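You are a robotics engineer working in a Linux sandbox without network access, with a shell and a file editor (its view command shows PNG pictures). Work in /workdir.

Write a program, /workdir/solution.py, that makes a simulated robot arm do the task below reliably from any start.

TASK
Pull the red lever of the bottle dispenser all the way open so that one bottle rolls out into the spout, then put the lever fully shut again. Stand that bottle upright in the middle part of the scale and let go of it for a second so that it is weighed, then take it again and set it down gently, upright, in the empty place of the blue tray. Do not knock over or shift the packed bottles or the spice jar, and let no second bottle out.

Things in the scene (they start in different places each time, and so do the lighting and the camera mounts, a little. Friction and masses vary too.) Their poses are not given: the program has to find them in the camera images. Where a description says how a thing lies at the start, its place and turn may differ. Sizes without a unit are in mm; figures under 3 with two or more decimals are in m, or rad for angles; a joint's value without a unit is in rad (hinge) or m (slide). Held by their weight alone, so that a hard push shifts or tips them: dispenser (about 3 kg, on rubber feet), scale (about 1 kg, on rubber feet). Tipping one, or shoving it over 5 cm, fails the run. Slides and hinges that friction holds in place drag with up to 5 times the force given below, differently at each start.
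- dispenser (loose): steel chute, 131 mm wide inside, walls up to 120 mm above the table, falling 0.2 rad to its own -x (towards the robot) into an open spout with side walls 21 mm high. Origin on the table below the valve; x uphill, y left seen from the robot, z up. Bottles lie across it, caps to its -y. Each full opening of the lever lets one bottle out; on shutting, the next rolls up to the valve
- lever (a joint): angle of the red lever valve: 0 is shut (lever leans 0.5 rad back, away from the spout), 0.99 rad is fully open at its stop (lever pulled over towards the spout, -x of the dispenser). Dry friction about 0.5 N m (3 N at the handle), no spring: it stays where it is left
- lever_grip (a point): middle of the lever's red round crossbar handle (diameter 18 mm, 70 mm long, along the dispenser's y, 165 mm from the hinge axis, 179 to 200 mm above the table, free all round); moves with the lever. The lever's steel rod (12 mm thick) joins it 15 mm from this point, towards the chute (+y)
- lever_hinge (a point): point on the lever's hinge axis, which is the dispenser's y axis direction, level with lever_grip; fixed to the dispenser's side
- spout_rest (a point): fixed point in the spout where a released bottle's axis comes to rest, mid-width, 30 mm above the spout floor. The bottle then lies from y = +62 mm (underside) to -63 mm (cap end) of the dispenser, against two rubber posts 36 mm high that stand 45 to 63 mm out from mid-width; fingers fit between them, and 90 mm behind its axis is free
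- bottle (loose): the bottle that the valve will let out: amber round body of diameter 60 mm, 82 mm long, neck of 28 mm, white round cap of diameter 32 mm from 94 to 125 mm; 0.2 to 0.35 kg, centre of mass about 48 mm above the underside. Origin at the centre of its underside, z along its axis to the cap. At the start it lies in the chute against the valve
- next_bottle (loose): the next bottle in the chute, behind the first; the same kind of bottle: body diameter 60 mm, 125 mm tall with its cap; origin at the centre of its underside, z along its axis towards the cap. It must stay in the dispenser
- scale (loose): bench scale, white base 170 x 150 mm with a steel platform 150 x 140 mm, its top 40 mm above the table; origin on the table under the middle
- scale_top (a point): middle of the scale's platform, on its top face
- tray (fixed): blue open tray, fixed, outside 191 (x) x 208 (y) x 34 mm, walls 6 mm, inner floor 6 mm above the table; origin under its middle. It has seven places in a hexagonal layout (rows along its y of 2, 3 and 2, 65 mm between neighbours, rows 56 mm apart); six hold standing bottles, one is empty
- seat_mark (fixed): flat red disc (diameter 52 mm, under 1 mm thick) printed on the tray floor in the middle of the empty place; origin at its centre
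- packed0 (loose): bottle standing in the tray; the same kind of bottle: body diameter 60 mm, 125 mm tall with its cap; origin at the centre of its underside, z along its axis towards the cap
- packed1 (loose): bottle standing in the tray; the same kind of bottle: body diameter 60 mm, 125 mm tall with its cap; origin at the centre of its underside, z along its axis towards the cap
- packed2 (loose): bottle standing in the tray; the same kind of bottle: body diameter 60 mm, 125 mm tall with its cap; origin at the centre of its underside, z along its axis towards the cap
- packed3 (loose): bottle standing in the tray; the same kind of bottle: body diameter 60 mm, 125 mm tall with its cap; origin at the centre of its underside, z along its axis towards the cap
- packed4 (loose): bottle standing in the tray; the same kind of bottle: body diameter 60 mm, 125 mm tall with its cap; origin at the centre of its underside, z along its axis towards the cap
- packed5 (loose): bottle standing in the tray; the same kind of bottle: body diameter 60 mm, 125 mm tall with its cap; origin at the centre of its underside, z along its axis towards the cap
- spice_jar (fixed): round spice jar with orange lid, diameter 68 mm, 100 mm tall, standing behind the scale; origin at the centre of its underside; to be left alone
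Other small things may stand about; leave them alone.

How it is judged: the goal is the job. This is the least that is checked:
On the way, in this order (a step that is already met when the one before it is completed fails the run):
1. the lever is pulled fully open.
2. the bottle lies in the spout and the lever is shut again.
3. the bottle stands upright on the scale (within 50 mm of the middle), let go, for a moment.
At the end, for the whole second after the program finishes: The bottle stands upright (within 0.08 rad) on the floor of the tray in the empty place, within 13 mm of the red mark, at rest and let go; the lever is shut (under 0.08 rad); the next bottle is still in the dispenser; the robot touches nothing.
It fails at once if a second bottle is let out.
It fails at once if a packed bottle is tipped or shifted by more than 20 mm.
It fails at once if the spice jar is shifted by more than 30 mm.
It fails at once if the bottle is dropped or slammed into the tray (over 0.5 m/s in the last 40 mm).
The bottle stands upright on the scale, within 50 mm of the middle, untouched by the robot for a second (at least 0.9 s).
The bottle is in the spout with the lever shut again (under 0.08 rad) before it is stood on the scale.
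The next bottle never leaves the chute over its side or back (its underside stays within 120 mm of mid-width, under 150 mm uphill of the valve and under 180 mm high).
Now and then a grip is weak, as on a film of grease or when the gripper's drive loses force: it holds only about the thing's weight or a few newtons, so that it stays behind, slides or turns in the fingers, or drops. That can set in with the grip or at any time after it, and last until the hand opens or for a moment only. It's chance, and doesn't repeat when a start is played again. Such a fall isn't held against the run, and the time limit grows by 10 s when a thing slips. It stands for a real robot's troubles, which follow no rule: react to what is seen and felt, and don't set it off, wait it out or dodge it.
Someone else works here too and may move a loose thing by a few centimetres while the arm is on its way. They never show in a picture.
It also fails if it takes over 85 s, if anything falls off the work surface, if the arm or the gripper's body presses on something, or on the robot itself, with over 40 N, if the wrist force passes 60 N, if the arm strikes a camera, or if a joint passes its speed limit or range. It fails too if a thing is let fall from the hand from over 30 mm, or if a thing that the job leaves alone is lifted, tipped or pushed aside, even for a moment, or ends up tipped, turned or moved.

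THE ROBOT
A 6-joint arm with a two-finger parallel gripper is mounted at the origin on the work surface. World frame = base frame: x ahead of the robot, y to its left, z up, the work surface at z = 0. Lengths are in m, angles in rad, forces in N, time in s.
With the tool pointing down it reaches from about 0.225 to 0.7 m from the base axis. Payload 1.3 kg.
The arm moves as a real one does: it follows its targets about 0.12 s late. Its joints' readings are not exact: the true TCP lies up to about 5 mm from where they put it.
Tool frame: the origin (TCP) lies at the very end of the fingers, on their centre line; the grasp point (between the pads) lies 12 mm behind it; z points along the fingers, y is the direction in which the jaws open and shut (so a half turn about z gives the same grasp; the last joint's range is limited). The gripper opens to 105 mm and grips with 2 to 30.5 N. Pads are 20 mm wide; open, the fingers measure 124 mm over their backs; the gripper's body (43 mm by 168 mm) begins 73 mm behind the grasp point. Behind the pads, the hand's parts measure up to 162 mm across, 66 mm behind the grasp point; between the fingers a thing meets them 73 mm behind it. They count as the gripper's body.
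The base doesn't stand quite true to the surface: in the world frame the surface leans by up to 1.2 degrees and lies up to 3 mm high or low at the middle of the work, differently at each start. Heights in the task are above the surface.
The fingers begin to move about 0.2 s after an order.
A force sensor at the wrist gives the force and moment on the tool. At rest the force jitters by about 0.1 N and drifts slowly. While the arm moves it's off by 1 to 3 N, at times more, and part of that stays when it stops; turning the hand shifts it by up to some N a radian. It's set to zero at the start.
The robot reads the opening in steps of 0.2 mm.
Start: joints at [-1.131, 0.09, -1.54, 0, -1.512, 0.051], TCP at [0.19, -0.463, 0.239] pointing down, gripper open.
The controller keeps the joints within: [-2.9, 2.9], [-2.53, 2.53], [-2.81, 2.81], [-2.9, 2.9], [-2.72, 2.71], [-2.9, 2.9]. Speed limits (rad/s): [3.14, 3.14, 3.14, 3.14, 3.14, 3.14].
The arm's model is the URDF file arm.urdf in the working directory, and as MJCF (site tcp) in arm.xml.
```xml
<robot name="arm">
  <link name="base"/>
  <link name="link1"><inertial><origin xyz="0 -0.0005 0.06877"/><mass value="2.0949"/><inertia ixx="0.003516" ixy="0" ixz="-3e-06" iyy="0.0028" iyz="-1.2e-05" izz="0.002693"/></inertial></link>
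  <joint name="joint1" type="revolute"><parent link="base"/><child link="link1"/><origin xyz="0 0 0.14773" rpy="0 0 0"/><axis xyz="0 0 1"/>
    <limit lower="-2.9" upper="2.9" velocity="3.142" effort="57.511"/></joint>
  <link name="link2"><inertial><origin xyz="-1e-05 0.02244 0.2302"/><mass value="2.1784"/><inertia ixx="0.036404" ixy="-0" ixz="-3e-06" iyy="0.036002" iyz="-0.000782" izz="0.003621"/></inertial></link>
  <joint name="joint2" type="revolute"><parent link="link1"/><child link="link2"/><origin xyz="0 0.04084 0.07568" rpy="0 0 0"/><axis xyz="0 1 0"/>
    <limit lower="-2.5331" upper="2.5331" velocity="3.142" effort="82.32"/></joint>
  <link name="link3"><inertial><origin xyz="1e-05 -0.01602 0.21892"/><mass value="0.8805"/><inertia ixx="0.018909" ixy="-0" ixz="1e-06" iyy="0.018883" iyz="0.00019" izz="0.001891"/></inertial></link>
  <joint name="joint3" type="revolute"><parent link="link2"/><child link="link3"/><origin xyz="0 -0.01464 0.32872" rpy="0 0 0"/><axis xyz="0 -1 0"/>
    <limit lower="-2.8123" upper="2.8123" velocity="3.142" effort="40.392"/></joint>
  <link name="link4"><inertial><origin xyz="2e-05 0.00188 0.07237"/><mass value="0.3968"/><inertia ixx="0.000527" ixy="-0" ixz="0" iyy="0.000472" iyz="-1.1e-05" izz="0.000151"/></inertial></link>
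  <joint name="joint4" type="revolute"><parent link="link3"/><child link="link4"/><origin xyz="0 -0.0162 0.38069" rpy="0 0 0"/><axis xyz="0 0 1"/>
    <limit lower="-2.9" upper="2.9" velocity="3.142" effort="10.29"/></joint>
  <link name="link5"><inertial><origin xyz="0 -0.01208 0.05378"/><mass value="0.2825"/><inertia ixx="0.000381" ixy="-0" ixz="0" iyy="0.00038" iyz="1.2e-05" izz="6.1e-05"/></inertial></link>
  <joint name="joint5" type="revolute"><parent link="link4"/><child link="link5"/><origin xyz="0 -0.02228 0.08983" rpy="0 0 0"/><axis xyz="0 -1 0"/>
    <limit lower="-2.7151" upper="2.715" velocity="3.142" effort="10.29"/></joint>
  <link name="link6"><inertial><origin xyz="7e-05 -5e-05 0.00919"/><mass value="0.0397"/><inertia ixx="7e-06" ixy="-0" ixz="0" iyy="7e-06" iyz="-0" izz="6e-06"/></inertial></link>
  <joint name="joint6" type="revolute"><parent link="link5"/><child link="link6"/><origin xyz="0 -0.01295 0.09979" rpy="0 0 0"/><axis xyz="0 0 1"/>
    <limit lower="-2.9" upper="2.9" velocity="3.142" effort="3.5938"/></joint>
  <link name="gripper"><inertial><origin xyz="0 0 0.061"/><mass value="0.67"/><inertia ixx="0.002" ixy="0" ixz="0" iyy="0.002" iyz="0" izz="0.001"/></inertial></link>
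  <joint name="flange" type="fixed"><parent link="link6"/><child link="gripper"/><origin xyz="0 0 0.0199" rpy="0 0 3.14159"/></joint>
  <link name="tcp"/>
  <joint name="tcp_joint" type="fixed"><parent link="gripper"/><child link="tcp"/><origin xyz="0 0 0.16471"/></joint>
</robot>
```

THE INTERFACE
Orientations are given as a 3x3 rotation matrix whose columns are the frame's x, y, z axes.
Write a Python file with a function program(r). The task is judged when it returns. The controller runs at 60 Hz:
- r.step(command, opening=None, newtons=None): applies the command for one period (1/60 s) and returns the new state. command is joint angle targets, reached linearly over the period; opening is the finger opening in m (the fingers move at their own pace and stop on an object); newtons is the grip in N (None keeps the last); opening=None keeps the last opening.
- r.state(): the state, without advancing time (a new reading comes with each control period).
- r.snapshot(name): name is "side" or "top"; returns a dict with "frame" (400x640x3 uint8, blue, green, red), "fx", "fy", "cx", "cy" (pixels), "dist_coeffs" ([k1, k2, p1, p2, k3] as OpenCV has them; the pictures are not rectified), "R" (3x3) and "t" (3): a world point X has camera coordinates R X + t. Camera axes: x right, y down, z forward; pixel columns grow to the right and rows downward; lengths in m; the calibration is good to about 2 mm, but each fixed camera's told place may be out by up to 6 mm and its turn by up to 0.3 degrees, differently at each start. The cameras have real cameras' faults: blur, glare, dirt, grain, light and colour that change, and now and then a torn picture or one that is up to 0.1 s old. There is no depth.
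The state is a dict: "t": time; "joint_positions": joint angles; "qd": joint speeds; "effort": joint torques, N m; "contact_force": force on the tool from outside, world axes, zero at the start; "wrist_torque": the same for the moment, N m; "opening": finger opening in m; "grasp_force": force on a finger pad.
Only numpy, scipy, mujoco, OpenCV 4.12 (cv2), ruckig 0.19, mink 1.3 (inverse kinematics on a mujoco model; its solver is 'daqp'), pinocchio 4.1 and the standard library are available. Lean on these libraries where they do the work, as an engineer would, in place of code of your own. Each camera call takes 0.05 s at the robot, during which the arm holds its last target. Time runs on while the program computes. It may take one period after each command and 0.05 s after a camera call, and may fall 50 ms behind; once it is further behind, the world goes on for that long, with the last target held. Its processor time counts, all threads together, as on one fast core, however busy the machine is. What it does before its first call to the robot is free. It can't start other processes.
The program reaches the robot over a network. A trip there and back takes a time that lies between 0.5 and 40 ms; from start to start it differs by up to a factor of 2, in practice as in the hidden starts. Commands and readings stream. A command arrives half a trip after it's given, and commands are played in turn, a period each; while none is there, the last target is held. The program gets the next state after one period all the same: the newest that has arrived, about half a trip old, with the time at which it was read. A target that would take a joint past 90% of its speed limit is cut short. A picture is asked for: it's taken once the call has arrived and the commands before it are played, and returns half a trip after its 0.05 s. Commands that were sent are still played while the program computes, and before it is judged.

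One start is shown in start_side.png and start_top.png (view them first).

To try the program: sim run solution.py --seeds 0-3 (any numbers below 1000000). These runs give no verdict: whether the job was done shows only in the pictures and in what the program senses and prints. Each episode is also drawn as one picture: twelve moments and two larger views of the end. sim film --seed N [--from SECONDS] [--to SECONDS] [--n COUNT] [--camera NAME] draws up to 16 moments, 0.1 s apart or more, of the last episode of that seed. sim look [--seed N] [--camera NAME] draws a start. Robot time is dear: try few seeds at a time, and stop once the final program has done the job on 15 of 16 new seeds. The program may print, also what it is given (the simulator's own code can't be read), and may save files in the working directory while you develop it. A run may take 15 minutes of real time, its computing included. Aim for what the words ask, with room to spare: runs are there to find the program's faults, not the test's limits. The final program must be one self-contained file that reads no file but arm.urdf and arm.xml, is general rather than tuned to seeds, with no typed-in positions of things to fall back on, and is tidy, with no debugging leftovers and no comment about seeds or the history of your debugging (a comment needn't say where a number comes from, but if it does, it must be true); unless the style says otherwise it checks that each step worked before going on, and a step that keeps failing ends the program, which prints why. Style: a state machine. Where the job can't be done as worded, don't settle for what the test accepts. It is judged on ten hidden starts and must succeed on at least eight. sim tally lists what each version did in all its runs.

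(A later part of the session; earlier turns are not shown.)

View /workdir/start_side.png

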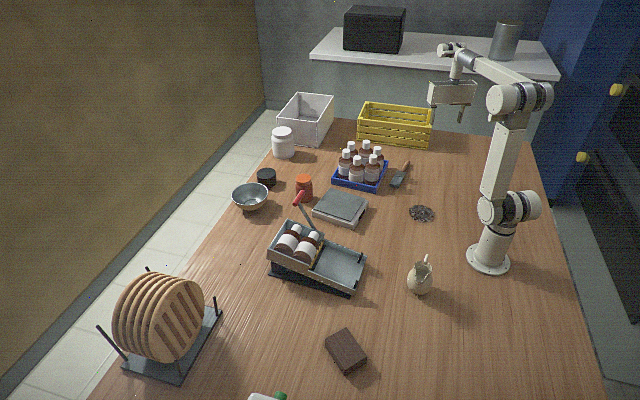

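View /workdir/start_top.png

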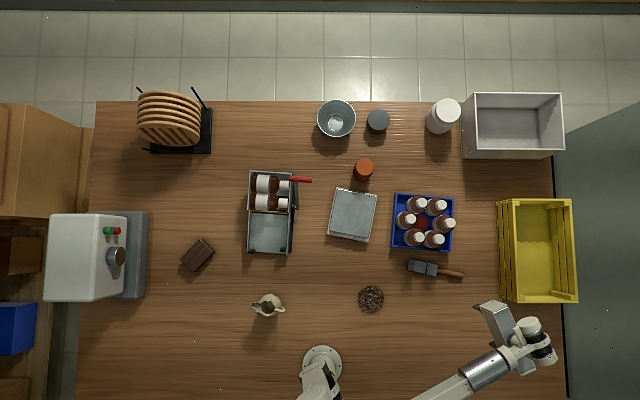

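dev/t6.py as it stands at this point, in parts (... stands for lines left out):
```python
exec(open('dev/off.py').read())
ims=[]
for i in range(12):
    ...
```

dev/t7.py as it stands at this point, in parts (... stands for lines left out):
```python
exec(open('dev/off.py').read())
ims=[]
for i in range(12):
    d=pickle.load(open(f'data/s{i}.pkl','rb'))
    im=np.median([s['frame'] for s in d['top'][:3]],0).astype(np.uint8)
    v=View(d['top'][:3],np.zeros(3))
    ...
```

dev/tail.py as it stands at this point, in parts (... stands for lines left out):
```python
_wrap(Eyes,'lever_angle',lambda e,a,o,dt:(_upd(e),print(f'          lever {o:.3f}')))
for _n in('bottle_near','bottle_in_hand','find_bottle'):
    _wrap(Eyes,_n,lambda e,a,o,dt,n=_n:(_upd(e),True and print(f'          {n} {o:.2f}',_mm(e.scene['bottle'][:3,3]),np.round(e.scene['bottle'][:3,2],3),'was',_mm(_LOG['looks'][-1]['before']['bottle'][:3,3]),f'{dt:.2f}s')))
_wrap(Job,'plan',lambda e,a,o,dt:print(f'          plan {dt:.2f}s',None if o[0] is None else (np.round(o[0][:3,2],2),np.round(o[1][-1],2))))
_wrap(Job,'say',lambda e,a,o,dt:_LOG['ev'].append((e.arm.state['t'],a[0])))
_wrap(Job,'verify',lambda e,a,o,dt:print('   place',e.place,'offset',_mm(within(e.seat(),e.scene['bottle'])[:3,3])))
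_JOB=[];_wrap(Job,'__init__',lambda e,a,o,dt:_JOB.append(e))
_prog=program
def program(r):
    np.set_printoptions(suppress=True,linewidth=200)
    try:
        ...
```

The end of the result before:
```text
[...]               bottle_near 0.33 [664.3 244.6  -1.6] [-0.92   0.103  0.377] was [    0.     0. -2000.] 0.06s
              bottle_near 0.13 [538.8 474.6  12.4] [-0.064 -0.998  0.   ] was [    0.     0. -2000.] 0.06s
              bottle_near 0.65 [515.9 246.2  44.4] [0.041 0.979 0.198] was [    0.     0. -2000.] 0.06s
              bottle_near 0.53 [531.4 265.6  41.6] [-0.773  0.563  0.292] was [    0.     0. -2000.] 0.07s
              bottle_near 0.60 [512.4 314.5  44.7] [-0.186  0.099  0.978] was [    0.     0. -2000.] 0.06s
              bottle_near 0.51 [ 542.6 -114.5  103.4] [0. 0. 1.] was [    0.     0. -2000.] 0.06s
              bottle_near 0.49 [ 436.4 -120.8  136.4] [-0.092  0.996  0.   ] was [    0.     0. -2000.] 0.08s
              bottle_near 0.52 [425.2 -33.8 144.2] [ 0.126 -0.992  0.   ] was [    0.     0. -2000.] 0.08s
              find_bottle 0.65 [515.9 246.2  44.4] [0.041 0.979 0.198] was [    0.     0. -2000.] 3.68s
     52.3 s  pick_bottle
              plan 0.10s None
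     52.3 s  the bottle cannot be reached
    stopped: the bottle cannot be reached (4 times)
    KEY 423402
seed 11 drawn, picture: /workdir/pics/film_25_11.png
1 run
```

```bash
cd /workdir; cat > dev/looks.py <<'E'
exec(open('dev/off.py').read())
ims=[]
for a in sys.argv[1:]:
    seed,k=a.split(':');L=load(seed)['looks'][int(k)];sc,E=restore(L)
    ims+=[overlay(sc,v,L['shots'][c][0]['frame'],['bottle'],f=3,box_=b,gain=1) for v,c,b in zip(E.views,E.CAMERAS,((180,130,480,310),(220,120,480,330)))]
cv2.imwrite('z1.png',tile(ims,2))
E
python3 dev/looks.py 8:-1 11:-1
```

View /workdir/z1.png

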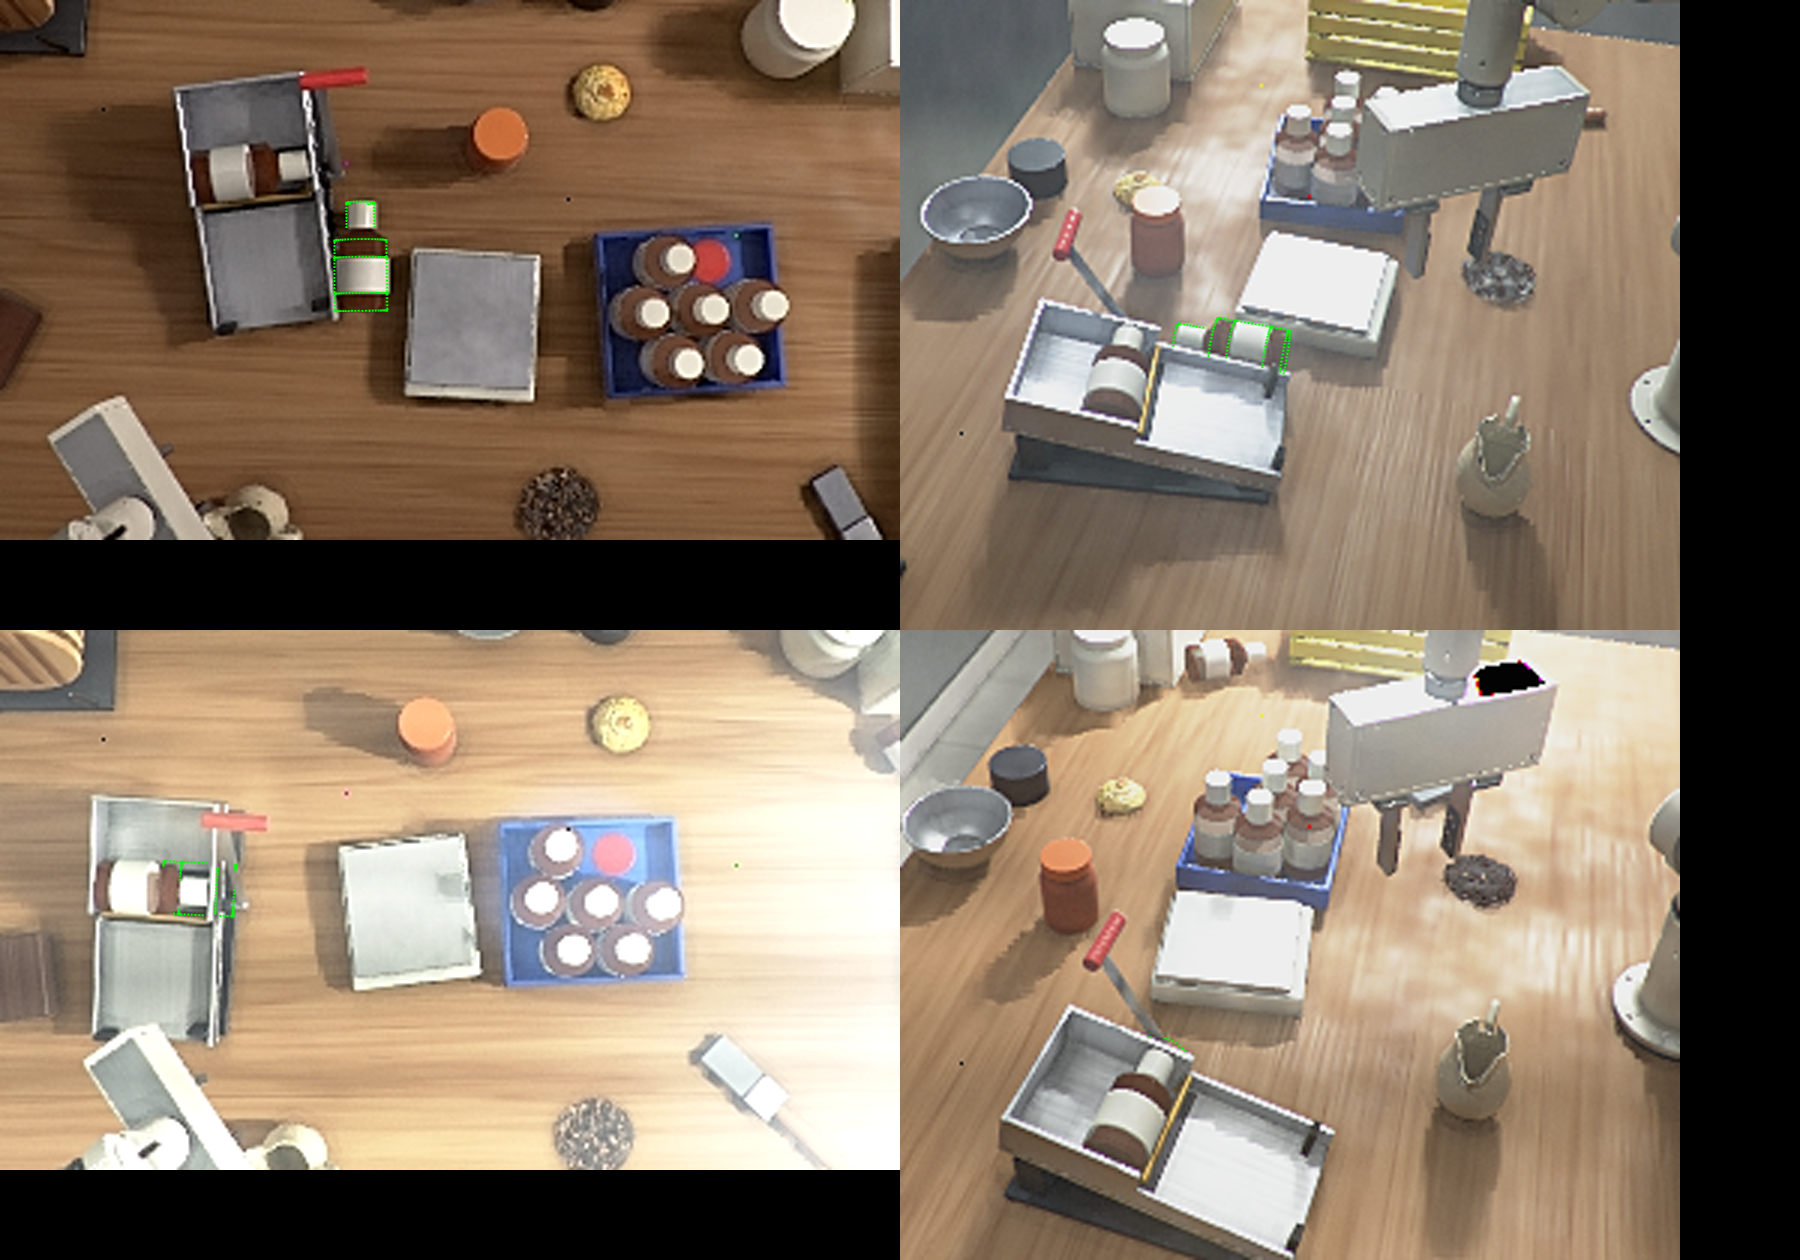

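```bash
cd /workdir; cat > dev/t7.py <<'E'
exec(open('dev/off.py').read())
ims=[]
for i in range(12):
    d=pickle.load(open(f'data/s{i}.pkl','rb'))
    J=Job(Fake(d));J.survey();v=J.eyes.views[0];sc=J.scene
    im=np.median([s['frame'] for s in d['top'][:3]],0).astype(np.uint8)
    xs=np.arange(.9,.1,-.005);ys=np.arange(.6,-.6,-.005)
    P=np.stack([*np.meshgrid(xs,ys,indexing='ij'),np.full((len(xs),len(ys)),.04)],-1)
    px=v.pixels(P);o=sample(im,px);c=sample(v.coarse,px);e=np.sqrt(c[...,0]+c[...,2])
    ground=P+(P-v.eye)*(.038/(v.eye[2]-.04))
    known=~sc.in_sight(v.eye,(ground+sc['table'][2,3]*Z+.004*Z).reshape(-1,3)).reshape(e.shape)
    known=cv2.dilate(known.astype(np.uint8),np.ones((9,9)))>0
    ref=np.percentile(e[known],75)
    m=(e>.6*ref)&~known
    o2=o.copy();o2[m]=(0,255,0);o2[known]//=2;print(i,ref,np.median(e))
    ims.append(cv2.resize(o2,None,fx=2,fy=2))
cv2.imwrite('z1.png',tile(ims,4))
E
python3 dev/t7.py
```

View /workdir/z1.png

```text
0 1.6351472 0.27214396
1 1.8025261 0.29544318
2 2.1902926 0.34953433
3 1.7913462 0.28573638
4 1.8304206 0.25443715
5 1.8274403 0.26705247
6 2.0302129 0.36167228
7 1.8788316 0.2886782
8 2.0553105 0.29290026
9 2.0667937 0.37027794
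10 1.9755619 0.28432
11 1.2678624 0.22889262
```

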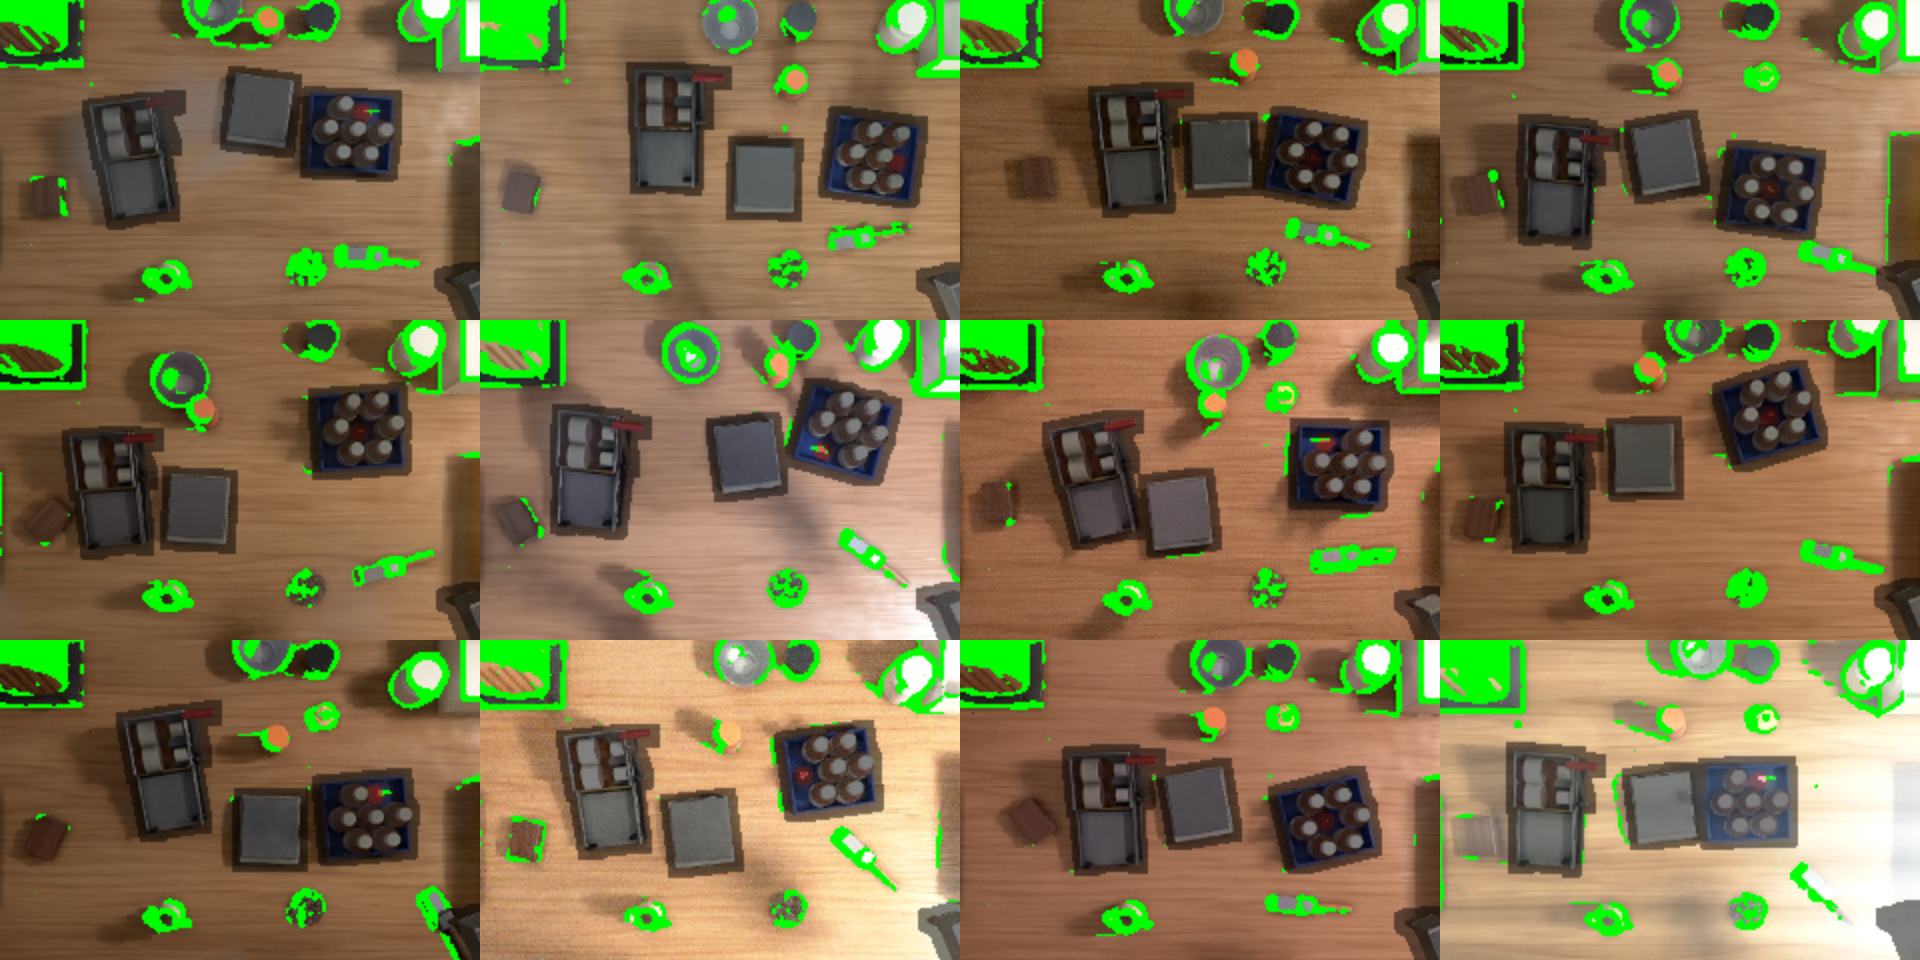

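```bash
cd /workdir; python3 - <<'E'
exec(open('dev/ed.py').read())
rep("from scipy.spatial.transform","from scipy.spatial import cKDTree\nfrom scipy.spatial.transform")
rep('''        self.poses = {}
        for name in THING_SHAPES:
''','''        self.clutter = cKDTree(np.empty((0, 2)))    # spots on the table where other things stand
        self.poses = {}
        for name in THING_SHAPES:
''')
rep('''    def gap(self, movers, obstacles, enough):''','''    def clutter_gap(self, points):
        """How near the low ones of the points come to the other things, whose heights are not known."""
        low = points[points[:, 2] < self["table"][2, 3] + CLUTTER_HEIGHT]
        return self.clutter.query(low[:, :2])[0].min(initial=np.inf)

    def gap(self, movers, obstacles, enough):''')
rep('''BOTTLES = ["bottle", "next_bottle"] + PACKED
''','''BOTTLES = ["bottle", "next_bottle"] + PACKED

CLUTTER_HEIGHT = 0.12       # allowed for the spice jar and whatever else stands about
''')
rep('''    def lever_angle(self):''','''    def map_clutter(self):
        """Notes where the top camera shows clear edges that belong to nothing in the scene."""
        view, table = self.views[0], self.scene["table"]
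        rows, columns = 0.5 + ticks(0.4, 0.005), ticks(0.6, 0.005)
        spots = apply(table, grid(rows, columns, [0.003]))
        hidden = ~self.scene.in_sight(view.eye, spots).reshape(len(rows), -1)
        known = ndimage.binary_dilation(hidden, iterations=6)
        tensor = sample(view.coarse, view.pixels(spots.reshape(*known.shape, 3)))
        strength = np.sqrt(tensor[..., 0] + tensor[..., 2])
        labels, _ = ndimage.label((strength > 0.6 * np.percentile(strength[known], 75)) & ~known)
        large = (labels > 0) & (np.bincount(labels.ravel())[labels] > 25)
        spots = spots[large.ravel()]
        spots += (view.eye - spots) * CLUTTER_HEIGHT / 2 / view.eye[2]      # edges lie above the table
        self.scene.clutter = cKDTree(spots[:, :2])

    def lever_angle(self):''')
rep("from scipy.interpolate","from scipy import ndimage\nfrom scipy.interpolate")
between('        others = [apply(self.scene[name], BODY_HOLD * Z)','        best = 0.0, NOWHERE','''        bottle = self.scene.geoms("bottle")
        others = self.scene.geoms(*(name for name in THING_SHAPES if name != "bottle"))
''')
rep("if score > best[0] and np.linalg.norm(others - apply(T, BODY_HOLD * Z), axis=1).min() > 0.04:","if score > best[0] and self.scene.gap(bottle, others, 0.01) > -0.008:")
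rep('''    BOTTLE_SEEN = 0.55      # the same for the bottle where it is expected
''','''    BOTTLE_SEEN = 0.5       # the same for the bottle where it is expected,
    BOTTLE_FOUND = 0.6      # and where it is not
''')
between('def hold(height','class Job:','''Hold = collections.namedtuple("Hold", "tool width opening penalty")


def holds(height, radius, spare, tilts, penalty=0.0):
    """Ways to hold the bottle at `height`, the tool coming from the cap at one of `tilts` to its axis.

    `tool` is the tool's pose in the bottle's frame. Each tilt is liked less than the one before.
    """
    return [Hold(frame(height * Z, np.sin(tilt) * X - np.cos(tilt) * Z, jaws) @ pose(GRASP_DEPTH * Z),
                 2 * radius, 2 * (radius + spare), penalty + 0.2 * rank)
            for rank, tilt in enumerate(tilts) for jaws in (Y, -Y)]


STANDING_HOLDS = (holds(CAP_HOLD, CAP_RADIUS, 0.030, (0.5, 0.2))
                  + holds(CAP_HOLD, CAP_RADIUS, 0.008, (0.5, 0.2), penalty=0.3))
LYING_HOLDS = (holds(BODY_HOLD, BODY_RADIUS, 0.012, (0.9, 0.7, 1.1, 1.55, 2.0))
               + holds(BODY_HOLD, BODY_RADIUS, 0.005, (0.9, 0.7, 1.1, 1.55, 2.0), penalty=0.4)
               + holds(CAP_HOLD, CAP_RADIUS, 0.005, (1.1, 1.55, 2.0), penalty=1.2))
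# Points on the fingertips and on the lower face of the hand's body, in the tool's frame.
HAND_POINTS = np.r_[grid([0], (-0.05, 0.05), [0]), grid((-0.021, 0.021), ticks(0.084, 0.028), (-0.085, -0.125))]


''')
between('class Job:','def program(r):','''class Job:
    """The state machine. Each state does one step, checks it, and returns the next state.

    survey > reach_lever > open_lever > await_bottle > shut_lever > pick_bottle > lift_bottle
    > stand_on_scale > weigh > pick_bottle > lift_bottle > pack_bottle > verify

    check_grip, find_bottle, search_bottle and lay_down deal with slips and surprises.
    """

    TRIES = 4               # how often the same thing may go wrong
    CAGE = 0.036            # the opening in which the lever's handle can turn and slide
    HANDLE_DEPTH = 0.021    # of the handle behind the fingertips
    WIDE, NARROW = 0.095, 0.048     # openings to let go on the scale and in the tray
    WEIGHING_TIME = 1.2

    def __init__(self, robot):
        self.scene = Scene()
        self.eyes = Eyes(robot, self.scene)
        self.arm = Arm(robot, self.scene)
        self.setbacks = collections.Counter()
        self.place = None           # the empty place, in the tray's frame
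        self.aim = np.zeros(3)      # correction of the aim at it, learnt by touch
        self.lever_angle = 0.0
        self.lever_drag = 0.0       # the force that it took to move the lever
        self.lever_jaws = X         # the tool's y axis at the lever, in the dispenser's frame
        self.released = False       # the bottle has come out of the valve
        self.weighed = False
        self.last_rest = NOWHERE    # where the bottle was last seen at rest

    def run(self):
        state = self.survey
        while state:
            self.say(state.__name__)
            state = state()

    def say(self, message):
        print(f"{self.arm.state['t']:5.1f} s  {message}")

    def setback(self, trouble, state):
        """Notes what went wrong and goes on with `state`, unless it has gone wrong too often."""
        self.say(trouble)
        self.setbacks[trouble] += 1
        if self.setbacks[trouble] >= self.TRIES:
            raise Failure(f"{trouble} ({self.TRIES} times)")
        return state

    # ---- places

    def seat(self):
        return self.scene["tray"] @ pose(self.place)

    def scale_top(self):
        return self.scene["scale"] @ pose(SCALE_TOP * Z)

    def spout(self):
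        return self.scene["dispenser"] @ in_chute(IN_SPOUT)

    def stands_on(self, spot, tolerance):
        offset = within(spot, self.scene["bottle"])[:3, 3]
        return is_upright(self.scene["bottle"]) and np.hypot(*offset[:2]) < tolerance and abs(offset[2]) < 0.012

    # ---- looking

    def look(self):
        self.arm.wait(0.15)
        self.arm.update_scene()
        self.eyes.capture()

    def refit_dispenser(self):
        """Refits the dispenser and its lever; returns how far the handle is from where it was thought."""
        before = apply(self.scene["lever"], LEVER_LENGTH * Z)
        parts = ["dispenser", "lever", "next_bottle"] + ([] if self.released else ["bottle"])
        if not self.eyes.track(parts, 0.06):
            return np.inf
        self.lever_angle = self.eyes.lever_angle()
        return np.linalg.norm(apply(self.scene["lever"], LEVER_LENGTH * Z) - before)

    def refit_scale(self):
        return self.eyes.track(["scale"], 0.06)

    def refit_tray(self):
        return self.eyes.track(["tray"] + PACKED, 0.006)

    def refit_bottle(self, reach):
        """Refits the resting bottle; returns how far it is from where it was thought."""
        before = self.scene["bottle"]
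        if self.eyes.bottle_near(before, reach) < Eyes.BOTTLE_SEEN:
            self.scene.put("bottle", before)
            return np.inf
        self.last_rest = self.scene["bottle"]
        return displacement(before, self.last_rest)

    def refit_grip(self, reach):
        """Refits the bottle in the hand; returns whether it is there."""
        arm = self.arm
        if arm.state["opening"] < 0.02 or self.eyes.bottle_in_hand(reach) < Eyes.BOTTLE_SEEN:
            return False
        arm.grip = within(self.scene["gripper"], self.scene["bottle"])
        arm.held_width = arm.state["opening"]
        return True

    def survey(self):
        """Finds the things and the empty place."""
        for name in THING_SHAPES:
            self.scene.put(name, NOWHERE)
        self.look()
        things = [
            {"dispenser": pose(), "lever": lever_frame(0),
             "bottle": in_chute(AT_VALVE), "next_bottle": in_chute(BEHIND_FIRST)},
            {"tray": pose(), **{name: pose(place) for name, place in zip(PACKED, PLACES[:3] + PLACES[4:])}},
            {"scale": pose()}]
        for parts in things:
            if not self.eyes.locate(parts):
                return self.setback(f"the {next(iter(parts))} is not to be seen", self.survey)
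        self.scene.put("table", pose(np.mean([self.scene[name][2, 3] for name in ("dispenser", "scale")]) * Z))
        self.place = self.eyes.empty_place()
        self.eyes.map_clutter()
        return self.reach_lever

    # ---- the lever

    def lever_tool(self, angle, lead=0.0, outward=0.0):
        """The tool's pose round the handle's free end, `lead` beside it along the dispenser's x."""
        handle = apply(lever_frame(angle), (0, -0.018, LEVER_LENGTH + outward)) + lead * X
        pads = frame(handle, np.sin(0.45) * Y - np.cos(0.45) * Z, self.lever_jaws)
        return self.scene["dispenser"] @ pads @ pose(self.HANDLE_DEPTH * Z)

    def reach_lever(self):
        """Brings the fingers to either side of the handle."""
        arm = self.arm
        postures = []
        for self.lever_jaws in (X, -X):
            q = arm.posture(backed_off(self.lever_tool(self.lever_angle), 0.06))
            if q is not None:
                postures.append((q, self.lever_jaws))
        if not postures:
            raise Failure("the lever is out of reach")
        q, self.lever_jaws = min(postures, key=lambda posture: abs(posture[0][5] - arm.q[5]))
        arm.set_fingers(0.07, wait=False)
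        path = arm.route(q, 0.07)
        if path is None or not arm.travel(path):
            arm.withdraw()
            return self.setback("the way to the lever is blocked", self.reach_lever)
        self.look()
        if self.refit_dispenser() > 0.015:
            return self.setback("the lever is not where it was", self.reach_lever)
        arrived = arm.straight(self.lever_tool(self.lever_angle), 0.1, limit=8)
        self.look()
        if self.refit_dispenser() > 0.008 or not arrived:
            arm.withdraw()
            return self.setback("the fingers missed the handle", self.reach_lever)
        arm.set_fingers(self.CAGE)
        return self.shut_lever if self.released else self.open_lever

    def swing_lever(self, stop):
        """Pushes the handle along its arc until the force rises at its stop, giving way to radial forces.

        Returns whether the handle is still between the fingers.
        """
        arm, dispenser = self.arm, self.scene["dispenser"]
        sense = 1 if stop > 0 else -1
        lead = -sense * (self.CAGE / 2 - HANDLE_RADIUS)
        tare = arm.force(12)
        start = self.lever_angle - sense * 0.035
        near = start + sense * max(sense * (stop - start) - 0.09, 0)
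        angles = np.r_[start + profile(near - start, 0.6, 0.3),
                       near + profile(stop + sense * 0.09 - near, 0.15, 0.15)]
        arm.straight(self.lever_tool(start, lead), 0.1)
        outward, drags = 0.0, []
        for angle in angles:
            rolled = 0.5 * HANDLE_RADIUS * abs(angle - start)       # the handle rolls along the pad
            q = arm.solve(self.lever_tool(angle, lead, outward + rolled), arm.q)
            if q is None:
                raise Failure("the lever's arc leaves the arm's reach")
            arm.step(q)
            along, _, radial = (arm.force() - tare) @ (dispenser @ lever_frame(angle))[:3, :3]
            outward = np.clip(outward + 0.0012 * (radial - 1.0) * DT, -0.008, 0.006)
            drag, to_go = sense * along, sense * (stop - angle)
            if 0.03 < to_go < 0.2 and abs(angle - start) > 0.15:
                drags.append(drag)
                self.lever_drag = np.percentile(drags, 75)
            if drag > 32 or (to_go < 0.03 and drag > self.lever_drag + 4):
                break
        self.say(f"DBG drag {self.lever_drag:.1f} end {drag:.1f} to_go {to_go:.3f} outward {outward*1000:.1f}")
        pads = apply(within(dispenser, arm.measured_tool()), -self.HANDLE_DEPTH * Z)
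        self.lever_angle = LEVER_LEAN - np.arcsin(np.clip((pads[0] - lead) / LEVER_LENGTH, -1, 1))
        self.scene.put("lever", dispenser @ lever_frame(self.lever_angle))
        arm.relax()
        arm.straight(self.lever_tool(self.lever_angle), 0.1)
        self.look()
        if self.refit_dispenser() < 0.012:
            return True
        arm.withdraw()
        return False

    def open_lever(self):
        self.scene.put("next_bottle", self.scene["dispenser"] @ in_chute(HELD_BACK))
        self.scene.put("bottle", self.spout())
        if not self.swing_lever(LEVER_OPEN):
            return self.setback("the handle got away", self.reach_lever)
        if self.lever_angle < LEVER_OPEN - 0.05:
            return self.setback("the lever did not open fully", self.open_lever)
        return self.await_bottle

    def await_bottle(self):
        """Keeps the lever open until the bottle is seen in the spout, so that it is opened only once."""
        self.scene.put("bottle", self.spout())
        if self.refit_bottle(0.012) == np.inf:
            self.arm.wait(0.5)
            self.look()
            return self.setback("no bottle has rolled into the spout", self.await_bottle)
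        self.released = True
        return self.shut_lever

    def shut_lever(self):
        self.scene.put("next_bottle", self.scene["dispenser"] @ in_chute(AT_VALVE))
        if not self.swing_lever(0.0):
            return self.setback("the handle got away", self.reach_lever)
        if self.lever_angle > 0.04:
            return self.setback("the lever did not shut", self.shut_lever)
        self.arm.set_fingers(0.06, wait=False)
        self.arm.withdraw()
        return self.verify if self.weighed else self.pick_bottle

    # ---- taking the bottle

    def plan(self, bottle, ways, standoff):
        """The best of the holds `ways` of a bottle at pose `bottle`, each turned any way about its axis.

        Returns the hold, the tool's pose and the route to `standoff(pose)`, or None.
        At a standing bottle the hand best comes from the robot's right, where both cameras
        see past it; at a lying one, from above.
        """
        arm = self.arm
        best_way = from_the_right(bottle) if is_upright(bottle) else -Z
        turns = [pose(turn=angle * Z) for angle in np.linspace(0, 2 * np.pi, 48, endpoint=False)]
        options = []
        for hold, turn in itertools.product(ways, turns):
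            T = bottle @ turn @ hold.tool
            if T[2, 2] < -0.3 and abs(T[2, 1]) < 0.5:
                options.append((hold.penalty - T[:3, 2] @ best_way, hold, T))
        free = []
        for cost, hold, T in sorted(options, key=lambda option: option[0]):
            if len(free) >= 3 and cost > free[2][0]:
                break
            q = arm.posture(standoff(T))
            descent = None if q is None else arm.line(q, T)
            gap = 0 if descent is None else arm.clearance(descent[::-1], hold.opening, 0.01, with_bottle=False)
            if gap > 0.002:
                crowding = max(0, 1 - self.scene.clutter_gap(apply(T, HAND_POINTS)) / 0.04)
                cost += 0.5 * (1 - gap / 0.01) + crowding + 0.01 * abs(q[5] - arm.q[5])
                free = sorted(free + [(cost, hold, T, q)], key=lambda option: option[0])
        for _, hold, T, q in free[:6]:
            path = arm.route(q, max(hold.opening, arm.state["opening"]))
            if path is not None:
                return hold, T, path
        return None

    def pick_bottle(self):
        """Takes a standing bottle by its cap, and a lying one by its body if there is room."""
        arm, scene = self.arm, self.scene
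        plan = self.plan(scene["bottle"], STANDING_HOLDS if is_upright(scene["bottle"]) else LYING_HOLDS,
                         lambda T: backed_off(T, 0.08))
        if plan is None:
            return self.setback("the bottle cannot be reached", self.search_bottle)
        hold, grasp, path = plan
        grasp = within(scene["bottle"], grasp)
        arm.set_fingers(hold.opening, wait=False)
        if not arm.travel(path):
            return self.setback("the way to the bottle is blocked", self.find_bottle)

        self.look()
        moved = self.refit_bottle(0.05)
        if moved > 0.012:
            self.refit_dispenser()
            self.refit_scale()
            return self.setback("the bottle is not where it was",
                                self.pick_bottle if moved < np.inf else self.search_bottle)
        arrived = arm.straight(scene["bottle"] @ grasp, 0.1, limit=7)
        self.look()
        if self.refit_bottle(0.03) > 0.010 or not arrived:
            return self.setback("the fingers missed the bottle", self.find_bottle)

        arm.set_fingers(0.0)
        if abs(arm.state["opening"] - hold.width) > 0.005:
            return self.setback("the fingers did not close on the bottle", self.find_bottle)
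        grip = within(arm.measured_tool(), scene["bottle"])
        arm.grip = frame(grip[:3, 3] * (1, 0, 1), grip[:3, 2] * (1, 0, 1), Y)      # the jaws centre it
        arm.held_width = arm.state["opening"]
        return self.lift_bottle

    def lift_bottle(self):
        """Lifts the bottle just clear of what it has to pass over, even if it should swing down."""
        arm = self.arm
        bottle, pads = arm.tool() @ arm.grip, apply(arm.tool(), -GRASP_DEPTH * Z)
        by_cap = arm.held_width < BODY_RADIUS + CAP_RADIUS
        to_tray = self.weighed and by_cap and is_upright(bottle)
        floor = self.seat()[2, 3] + BOTTLE_LENGTH if to_tray else self.scale_top()[2, 3]
        lift = floor + 0.03 + np.linalg.norm(pads - bottle[:3, 3]) - pads[2]
        if not arm.straight(raised(arm.tool(), max(lift, 0.03)), 0.2, limit=20):
            return self.setback("the lift was disturbed", self.check_grip)
        if by_cap and not is_upright(bottle):
            self.look()
            if not self.refit_grip(0.018):
                return self.setback("the bottle is not where it was held", self.check_grip)
        return self.pack_bottle if to_tray else self.stand_on_scale

    # ---- putting it down

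    def carry(self, target, height, opening):
        """Brings the held bottle `height` above `target`; returns whether it arrived, None if there is no way."""
        arm = self.arm
        hold = Hold(np.linalg.inv(arm.grip), arm.held_width, opening, 0)
        plan = self.plan(target, [hold], lambda T: raised(T, height))
        return None if plan is None else arm.travel(plan[2])

    def tool_for(self, target, height):
        """The tool's pose that brings the held bottle `height` above `target` with the least turn."""
        now = self.arm.tool() @ self.arm.grip
        return frame(target[:3, 3] + height * Z, target[:3, 2], now[:3, 1]) @ np.linalg.inv(self.arm.grip)

    def set_down(self, target, speed):
        """Lowers the bottle until it is borne; returns how high above `target` that was."""
        arm = self.arm
        for _ in range(3):
            arm.wait(0.15)
            free = arm.force(8)
            touched = not arm.straight(self.tool_for(target, -0.008), speed, limit=3.5)
            height = (arm.measured_tool() @ arm.grip)[2, 3] - target[2, 3]
            if not touched or height < 0.005 or arm.slipped():
                break
            arm.straight(raised(arm.tool(), -0.001), speed)
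            if (arm.force() - free)[2] > 2.5:       # a real contact lasts when the arm stands still
                self.look()                         # and the bottle may have sunk in the fingers
                self.refit_grip(0.018)
                return self.scene["bottle"][2, 3] - target[2, 3]
        self.say(f"DBG touched {touched} height {height*1000:.1f} force {np.round(arm.force()-free,1)}")
        return height

    def stand_on_scale(self):
        arm = self.arm
        arrived = self.carry(self.scale_top(), 0.04, self.WIDE)
        if arrived is None:
            return self.setback("the bottle cannot be stood up as it is held", self.lay_down)
        if not arrived:
            return self.setback("the carry to the scale was disturbed", self.check_grip)
        self.look()
        bottle, scale = self.scene["bottle"], self.scene["scale"]
        if not self.refit_grip(0.03):
            return self.setback("the bottle is not where it was held", self.check_grip)
        if not self.refit_scale():
            return self.setback("the scale is not to be seen", self.stand_on_scale)
        if max(displacement(bottle, self.scene["bottle"]), displacement(scale, self.scene["scale"])) > 0.015:
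            return self.setback("the bottle or the scale has shifted", self.stand_on_scale)
        arm.straight(self.tool_for(self.scale_top(), 0.012), 0.06, limit=6)
        if arm.slipped() or self.set_down(self.scale_top(), 0.02) > 0.010 or arm.slipped():
            return self.setback("the bottle did not come down on the scale", self.check_grip)
        arm.let_go(self.WIDE)
        arm.withdraw()
        return self.weigh

    def weigh(self):
        """Leaves the bottle alone on the scale, and sees that it stands in the middle part."""
        start = self.arm.state["t"]
        self.look()
        if self.refit_bottle(0.03) == np.inf:
            return self.setback("the bottle did not stay on the scale", self.search_bottle)
        self.refit_scale()
        if not self.stands_on(self.scale_top(), 0.035):
            return self.setback("the bottle does not stand in the middle of the scale", self.pick_bottle)
        while self.arm.state["t"] < start + self.WEIGHING_TIME:
            self.arm.wait(DT)
        self.weighed = True
        return self.pick_bottle

    def pack_bottle(self):
        """Lowers the bottle into the empty place, aiming anew above the caps and again between them."""
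        arm = self.arm
        arrived = self.carry(self.seat(), BOTTLE_LENGTH + 0.03, self.NARROW)
        if arrived is None:
            return self.setback("the bottle cannot be packed as it is held", self.stand_on_scale)
        if not arrived:
            return self.setback("the carry to the tray was disturbed", self.check_grip)
        for _ in range(2):
            self.look()
            if not self.refit_grip(0.018):
                return self.setback("the bottle is not where it was held", self.check_grip)
            if not self.refit_tray():
                return self.setback("the tray is not to be seen", self.lift_bottle)
            # The tray's wall is nearer to an outer place than its neighbours are: aim a little inside.
            target = self.scene["tray"] @ pose(self.place * (0.987, 0.987, 1) + self.aim)
            if not arm.straight(self.tool_for(target, 0.105), 0.08, limit=6):
                return self.setback("the bottle met something over the tray", self.check_grip)
        free = arm.force(8)
        height = self.set_down(target, 0.03)
        if arm.slipped():
            return self.setback("the bottle slipped on its way into the tray", self.check_grip)
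        if height > 0.010:
            self.aim_away(height, arm.force(8) - free)
            return self.setback("the bottle caught on its way into the tray", self.lift_bottle)
        arm.let_go(self.NARROW)
        arm.withdraw()
        return self.verify

    def aim_away(self, height, force):
        """Moves the aim away from the wall or the neighbour that the bottle met at `height`."""
        push = force @ self.scene["tray"][:3, :3] * (1, 1, 0)
        if height < TRAY_RIM + 0.005 and self.place[:2].any():
            self.aim -= 0.002 * unit(self.place * (1, 1, 0))
        elif np.linalg.norm(push) > 0.7:
            self.aim += 0.002 * unit(push)

    def verify(self):
        self.look()
        if self.refit_bottle(0.012) == np.inf:
            return self.setback("the bottle is not to be seen in the tray", self.search_bottle)
        self.refit_tray()
        if not self.stands_on(self.seat(), 0.009):
            return self.setback("the bottle does not stand in its place", self.pick_bottle)
        self.refit_dispenser()
        if self.lever_angle > 0.06:
            return self.setback("the lever is not shut", self.reach_lever)
        miss = np.linalg.norm(within(self.seat(), self.scene["bottle"])[:2, 3])
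        self.say(f"done: the bottle stands {1000 * miss:.1f} mm from the mark, "
                 f"the lever is at {self.lever_angle:.3f} rad")
        return None

    # ---- slips and surprises

    def check_grip(self):
        """After a slip or a bump: is the bottle still held, and how?"""
        self.arm.wait(0.2)
        self.look()
        if self.arm.state["opening"] < 0.02:
            return self.setback("the bottle has left the hand", self.find_bottle)
        if not self.refit_grip(0.06):
            return self.setback("the bottle is not to be seen in the hand", self.check_grip)
        return self.lift_bottle

    def lay_down(self):
        """Lays a bottle that cannot be stood up as it is held on the scale, to take it anew."""
        arm = self.arm
        axis = -from_the_right(self.scale_top())
        target = frame(self.scale_top()[:3, 3] + BODY_RADIUS * Z - BODY_HOLD * axis, axis, Z)
        opening = arm.held_width + 0.02
        if not self.carry(target, 0.04, opening):
            return self.setback("the bottle cannot be laid down", self.check_grip)
        arm.straight(self.tool_for(target, 0.015), 0.06, limit=6)
        self.set_down(target, 0.03)
        arm.let_go(opening)
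        arm.withdraw()
        return self.pick_bottle

    def after_finding(self):
        self.last_rest = self.scene["bottle"]
        return self.verify if self.weighed and self.stands_on(self.seat(), 0.009) else self.pick_bottle

    def find_bottle(self):
        """Lets go, backs off and looks whether the bottle is where it last rested, or where it was going."""
        self.arm.let_go(max(self.arm.state["opening"] + 0.004, self.NARROW))
        self.arm.withdraw()
        self.look()
        likely = [self.last_rest, self.seat() if self.weighed else self.scale_top()]
        if self.eyes.find_bottle(likely, []) < Eyes.BOTTLE_CERTAIN:
            return self.search_bottle
        return self.after_finding()

    def search_bottle(self):
        """Takes the hand out of the cameras' way, to either side in turn, and looks everywhere."""
        arm, scene = self.arm, self.scene
        sideways = arm.tool()[1, 3]
        bearing = np.sign(sideways) if self.setbacks["the bottle is not to be seen"] else -1
        if self.setbacks["the bottle is not to be seen"]:
            bearing = -bearing
        scene.put("bottle", NOWHERE)
        path = arm.route(arm.posture(pose(turn=bearing * Z) @ frame((0.36, 0, 0.3), -Z, X)), self.WIDE)
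        if path is None or not arm.travel(path):
            return self.setback("the way to the lookout is blocked", self.find_bottle)
        self.look()
        self.refit_dispenser()
        self.refit_scale()
        tiles = sorted(Eyes.TILES, key=lambda middle: abs(middle[1] - sideways))
        areas = [(self.scale_top()[:3, 3], (0.08, 0.08)),
                 *[(apply(scene["table"], middle), Eyes.TILE) for middle in tiles],
                 (apply(scene["dispenser"] @ CHUTE, (-0.09, 0, 0.02)), (0.07, 0.07)),
                 (apply(scene["tray"], 0.115 * Z), (0.1, 0.1))]
        if self.eyes.find_bottle([self.spout(), self.seat()], areas) < Eyes.BOTTLE_FOUND:
            return self.setback("the bottle is not to be seen", self.search_bottle)
        return self.after_finding()


''')
rep('''        bearing = np.sign(sideways) if self.setbacks["the bottle is not to be seen"] else -1
        if self.setbacks["the bottle is not to be seen"]:
            bearing = -bearing
''','''        bearing = 1 if self.setbacks["the bottle is not to be seen"] % 2 else -1
''')
rep('''def holds(height''','''def from_the_right(T):
    """The level direction in which a hand points that comes to pose T from the robot's right."""
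    heading = np.arctan2(T[1, 3], T[0, 3]) + np.radians(70)
    return np.array([np.cos(heading), np.sin(heading), 0])


def holds(height''')
rep('''Hold = collections.namedtuple("Hold", "tool width opening penalty")


''','')
rep('def holds(height','Hold = collections.namedtuple("Hold", "tool width opening penalty")\n\n\ndef holds(height')
rep("AT_VALVE, BEHIND_FIRST, IN_SPOUT = 0.018, 0.077, -0.123     # bottle axes, along the chute","# Where along the chute a bottle's axis comes to lie.\nAT_VALVE, BEHIND_FIRST, HELD_BACK, IN_SPOUT = 0.018, 0.077, 0.057, -0.123")
rep("    return [trajectory.at_time(min(t, trajectory.duration))[0][0] for t in times]","    return np.array([trajectory.at_time(min(t, trajectory.duration))[0][0] for t in times])")
rep('''    def set_fingers(''','''    def withdraw(self):
        """Backs the empty hand out along its fingers, as far as the arm's reach allows."""
        for distance in (0.07, 0.03):
            T = backed_off(self.tool(), distance)
            if self.line(self.q, T) is not None:
                self.straight(T, 0.2, limit=20)
                return

    def set_fingers(''')
rep('''        self.grip = None
        self.set_fingers(opening)''','''        self.update_scene()
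        self.grip = None
        self.set_fingers(opening)''')
save()
t=open('dev/tail.py').read().replace("None if o[0] is None else (np.round(o[0][:3,2],2),np.round(o[1][-1],2))","None if o is None else (o[0][1:],np.round(o[1][:3,2],2),np.round(o[2][-1],2))")
open('dev/tail.py','w').write(t)
E
cat > dev/t10.py <<'E'
exec(open('dev/off.py').read())
# next bottle position while the lever is open
for seed in (4,5,6,7):
    sc,E=restore(load(seed)['looks'][3]);D=sc['dispenser']
    s,M=Fit(sc,E.views,['next_bottle'],D[:3,3],[slide((D@CHUTE)[:3,0],.03)]).search();print(s,within(D@CHUTE,M@sc['next_bottle'])[:3,3])
G=load(8);L=G['looks'][-2]
J=Job(Fake(G['looks'][0]['shots']));t=time.process_time();J.survey();print('survey',time.process_time()-t,J.scene.clutter.n)
restore(L,sc=J.scene);J.arm.state=L['state'];J.arm.q=L['state']['joint_positions'].copy()
t=time.process_time();p=J.plan(J.scene['bottle'],LYING_HOLDS,lambda T:backed_off(T,.08));print(time.process_time()-t,p and (p[0][1:],p[1][:3,2]))
E
python3 dev/t10.py
```

```text
0.9075358282663367 [0.0495 0.062  0.043 ]
0.8558986091058925 [0.051 0.062 0.043]
0.8749255181109423 [0.051 0.062 0.043]
0.8840044745666167 [0.052125 0.062    0.043   ]
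survey 1.899793988 2414
0.3563766089999998 ((0.032, 0.042, 1.4), array([-0.02077972, -0.00079261, -0.99978376]))
```

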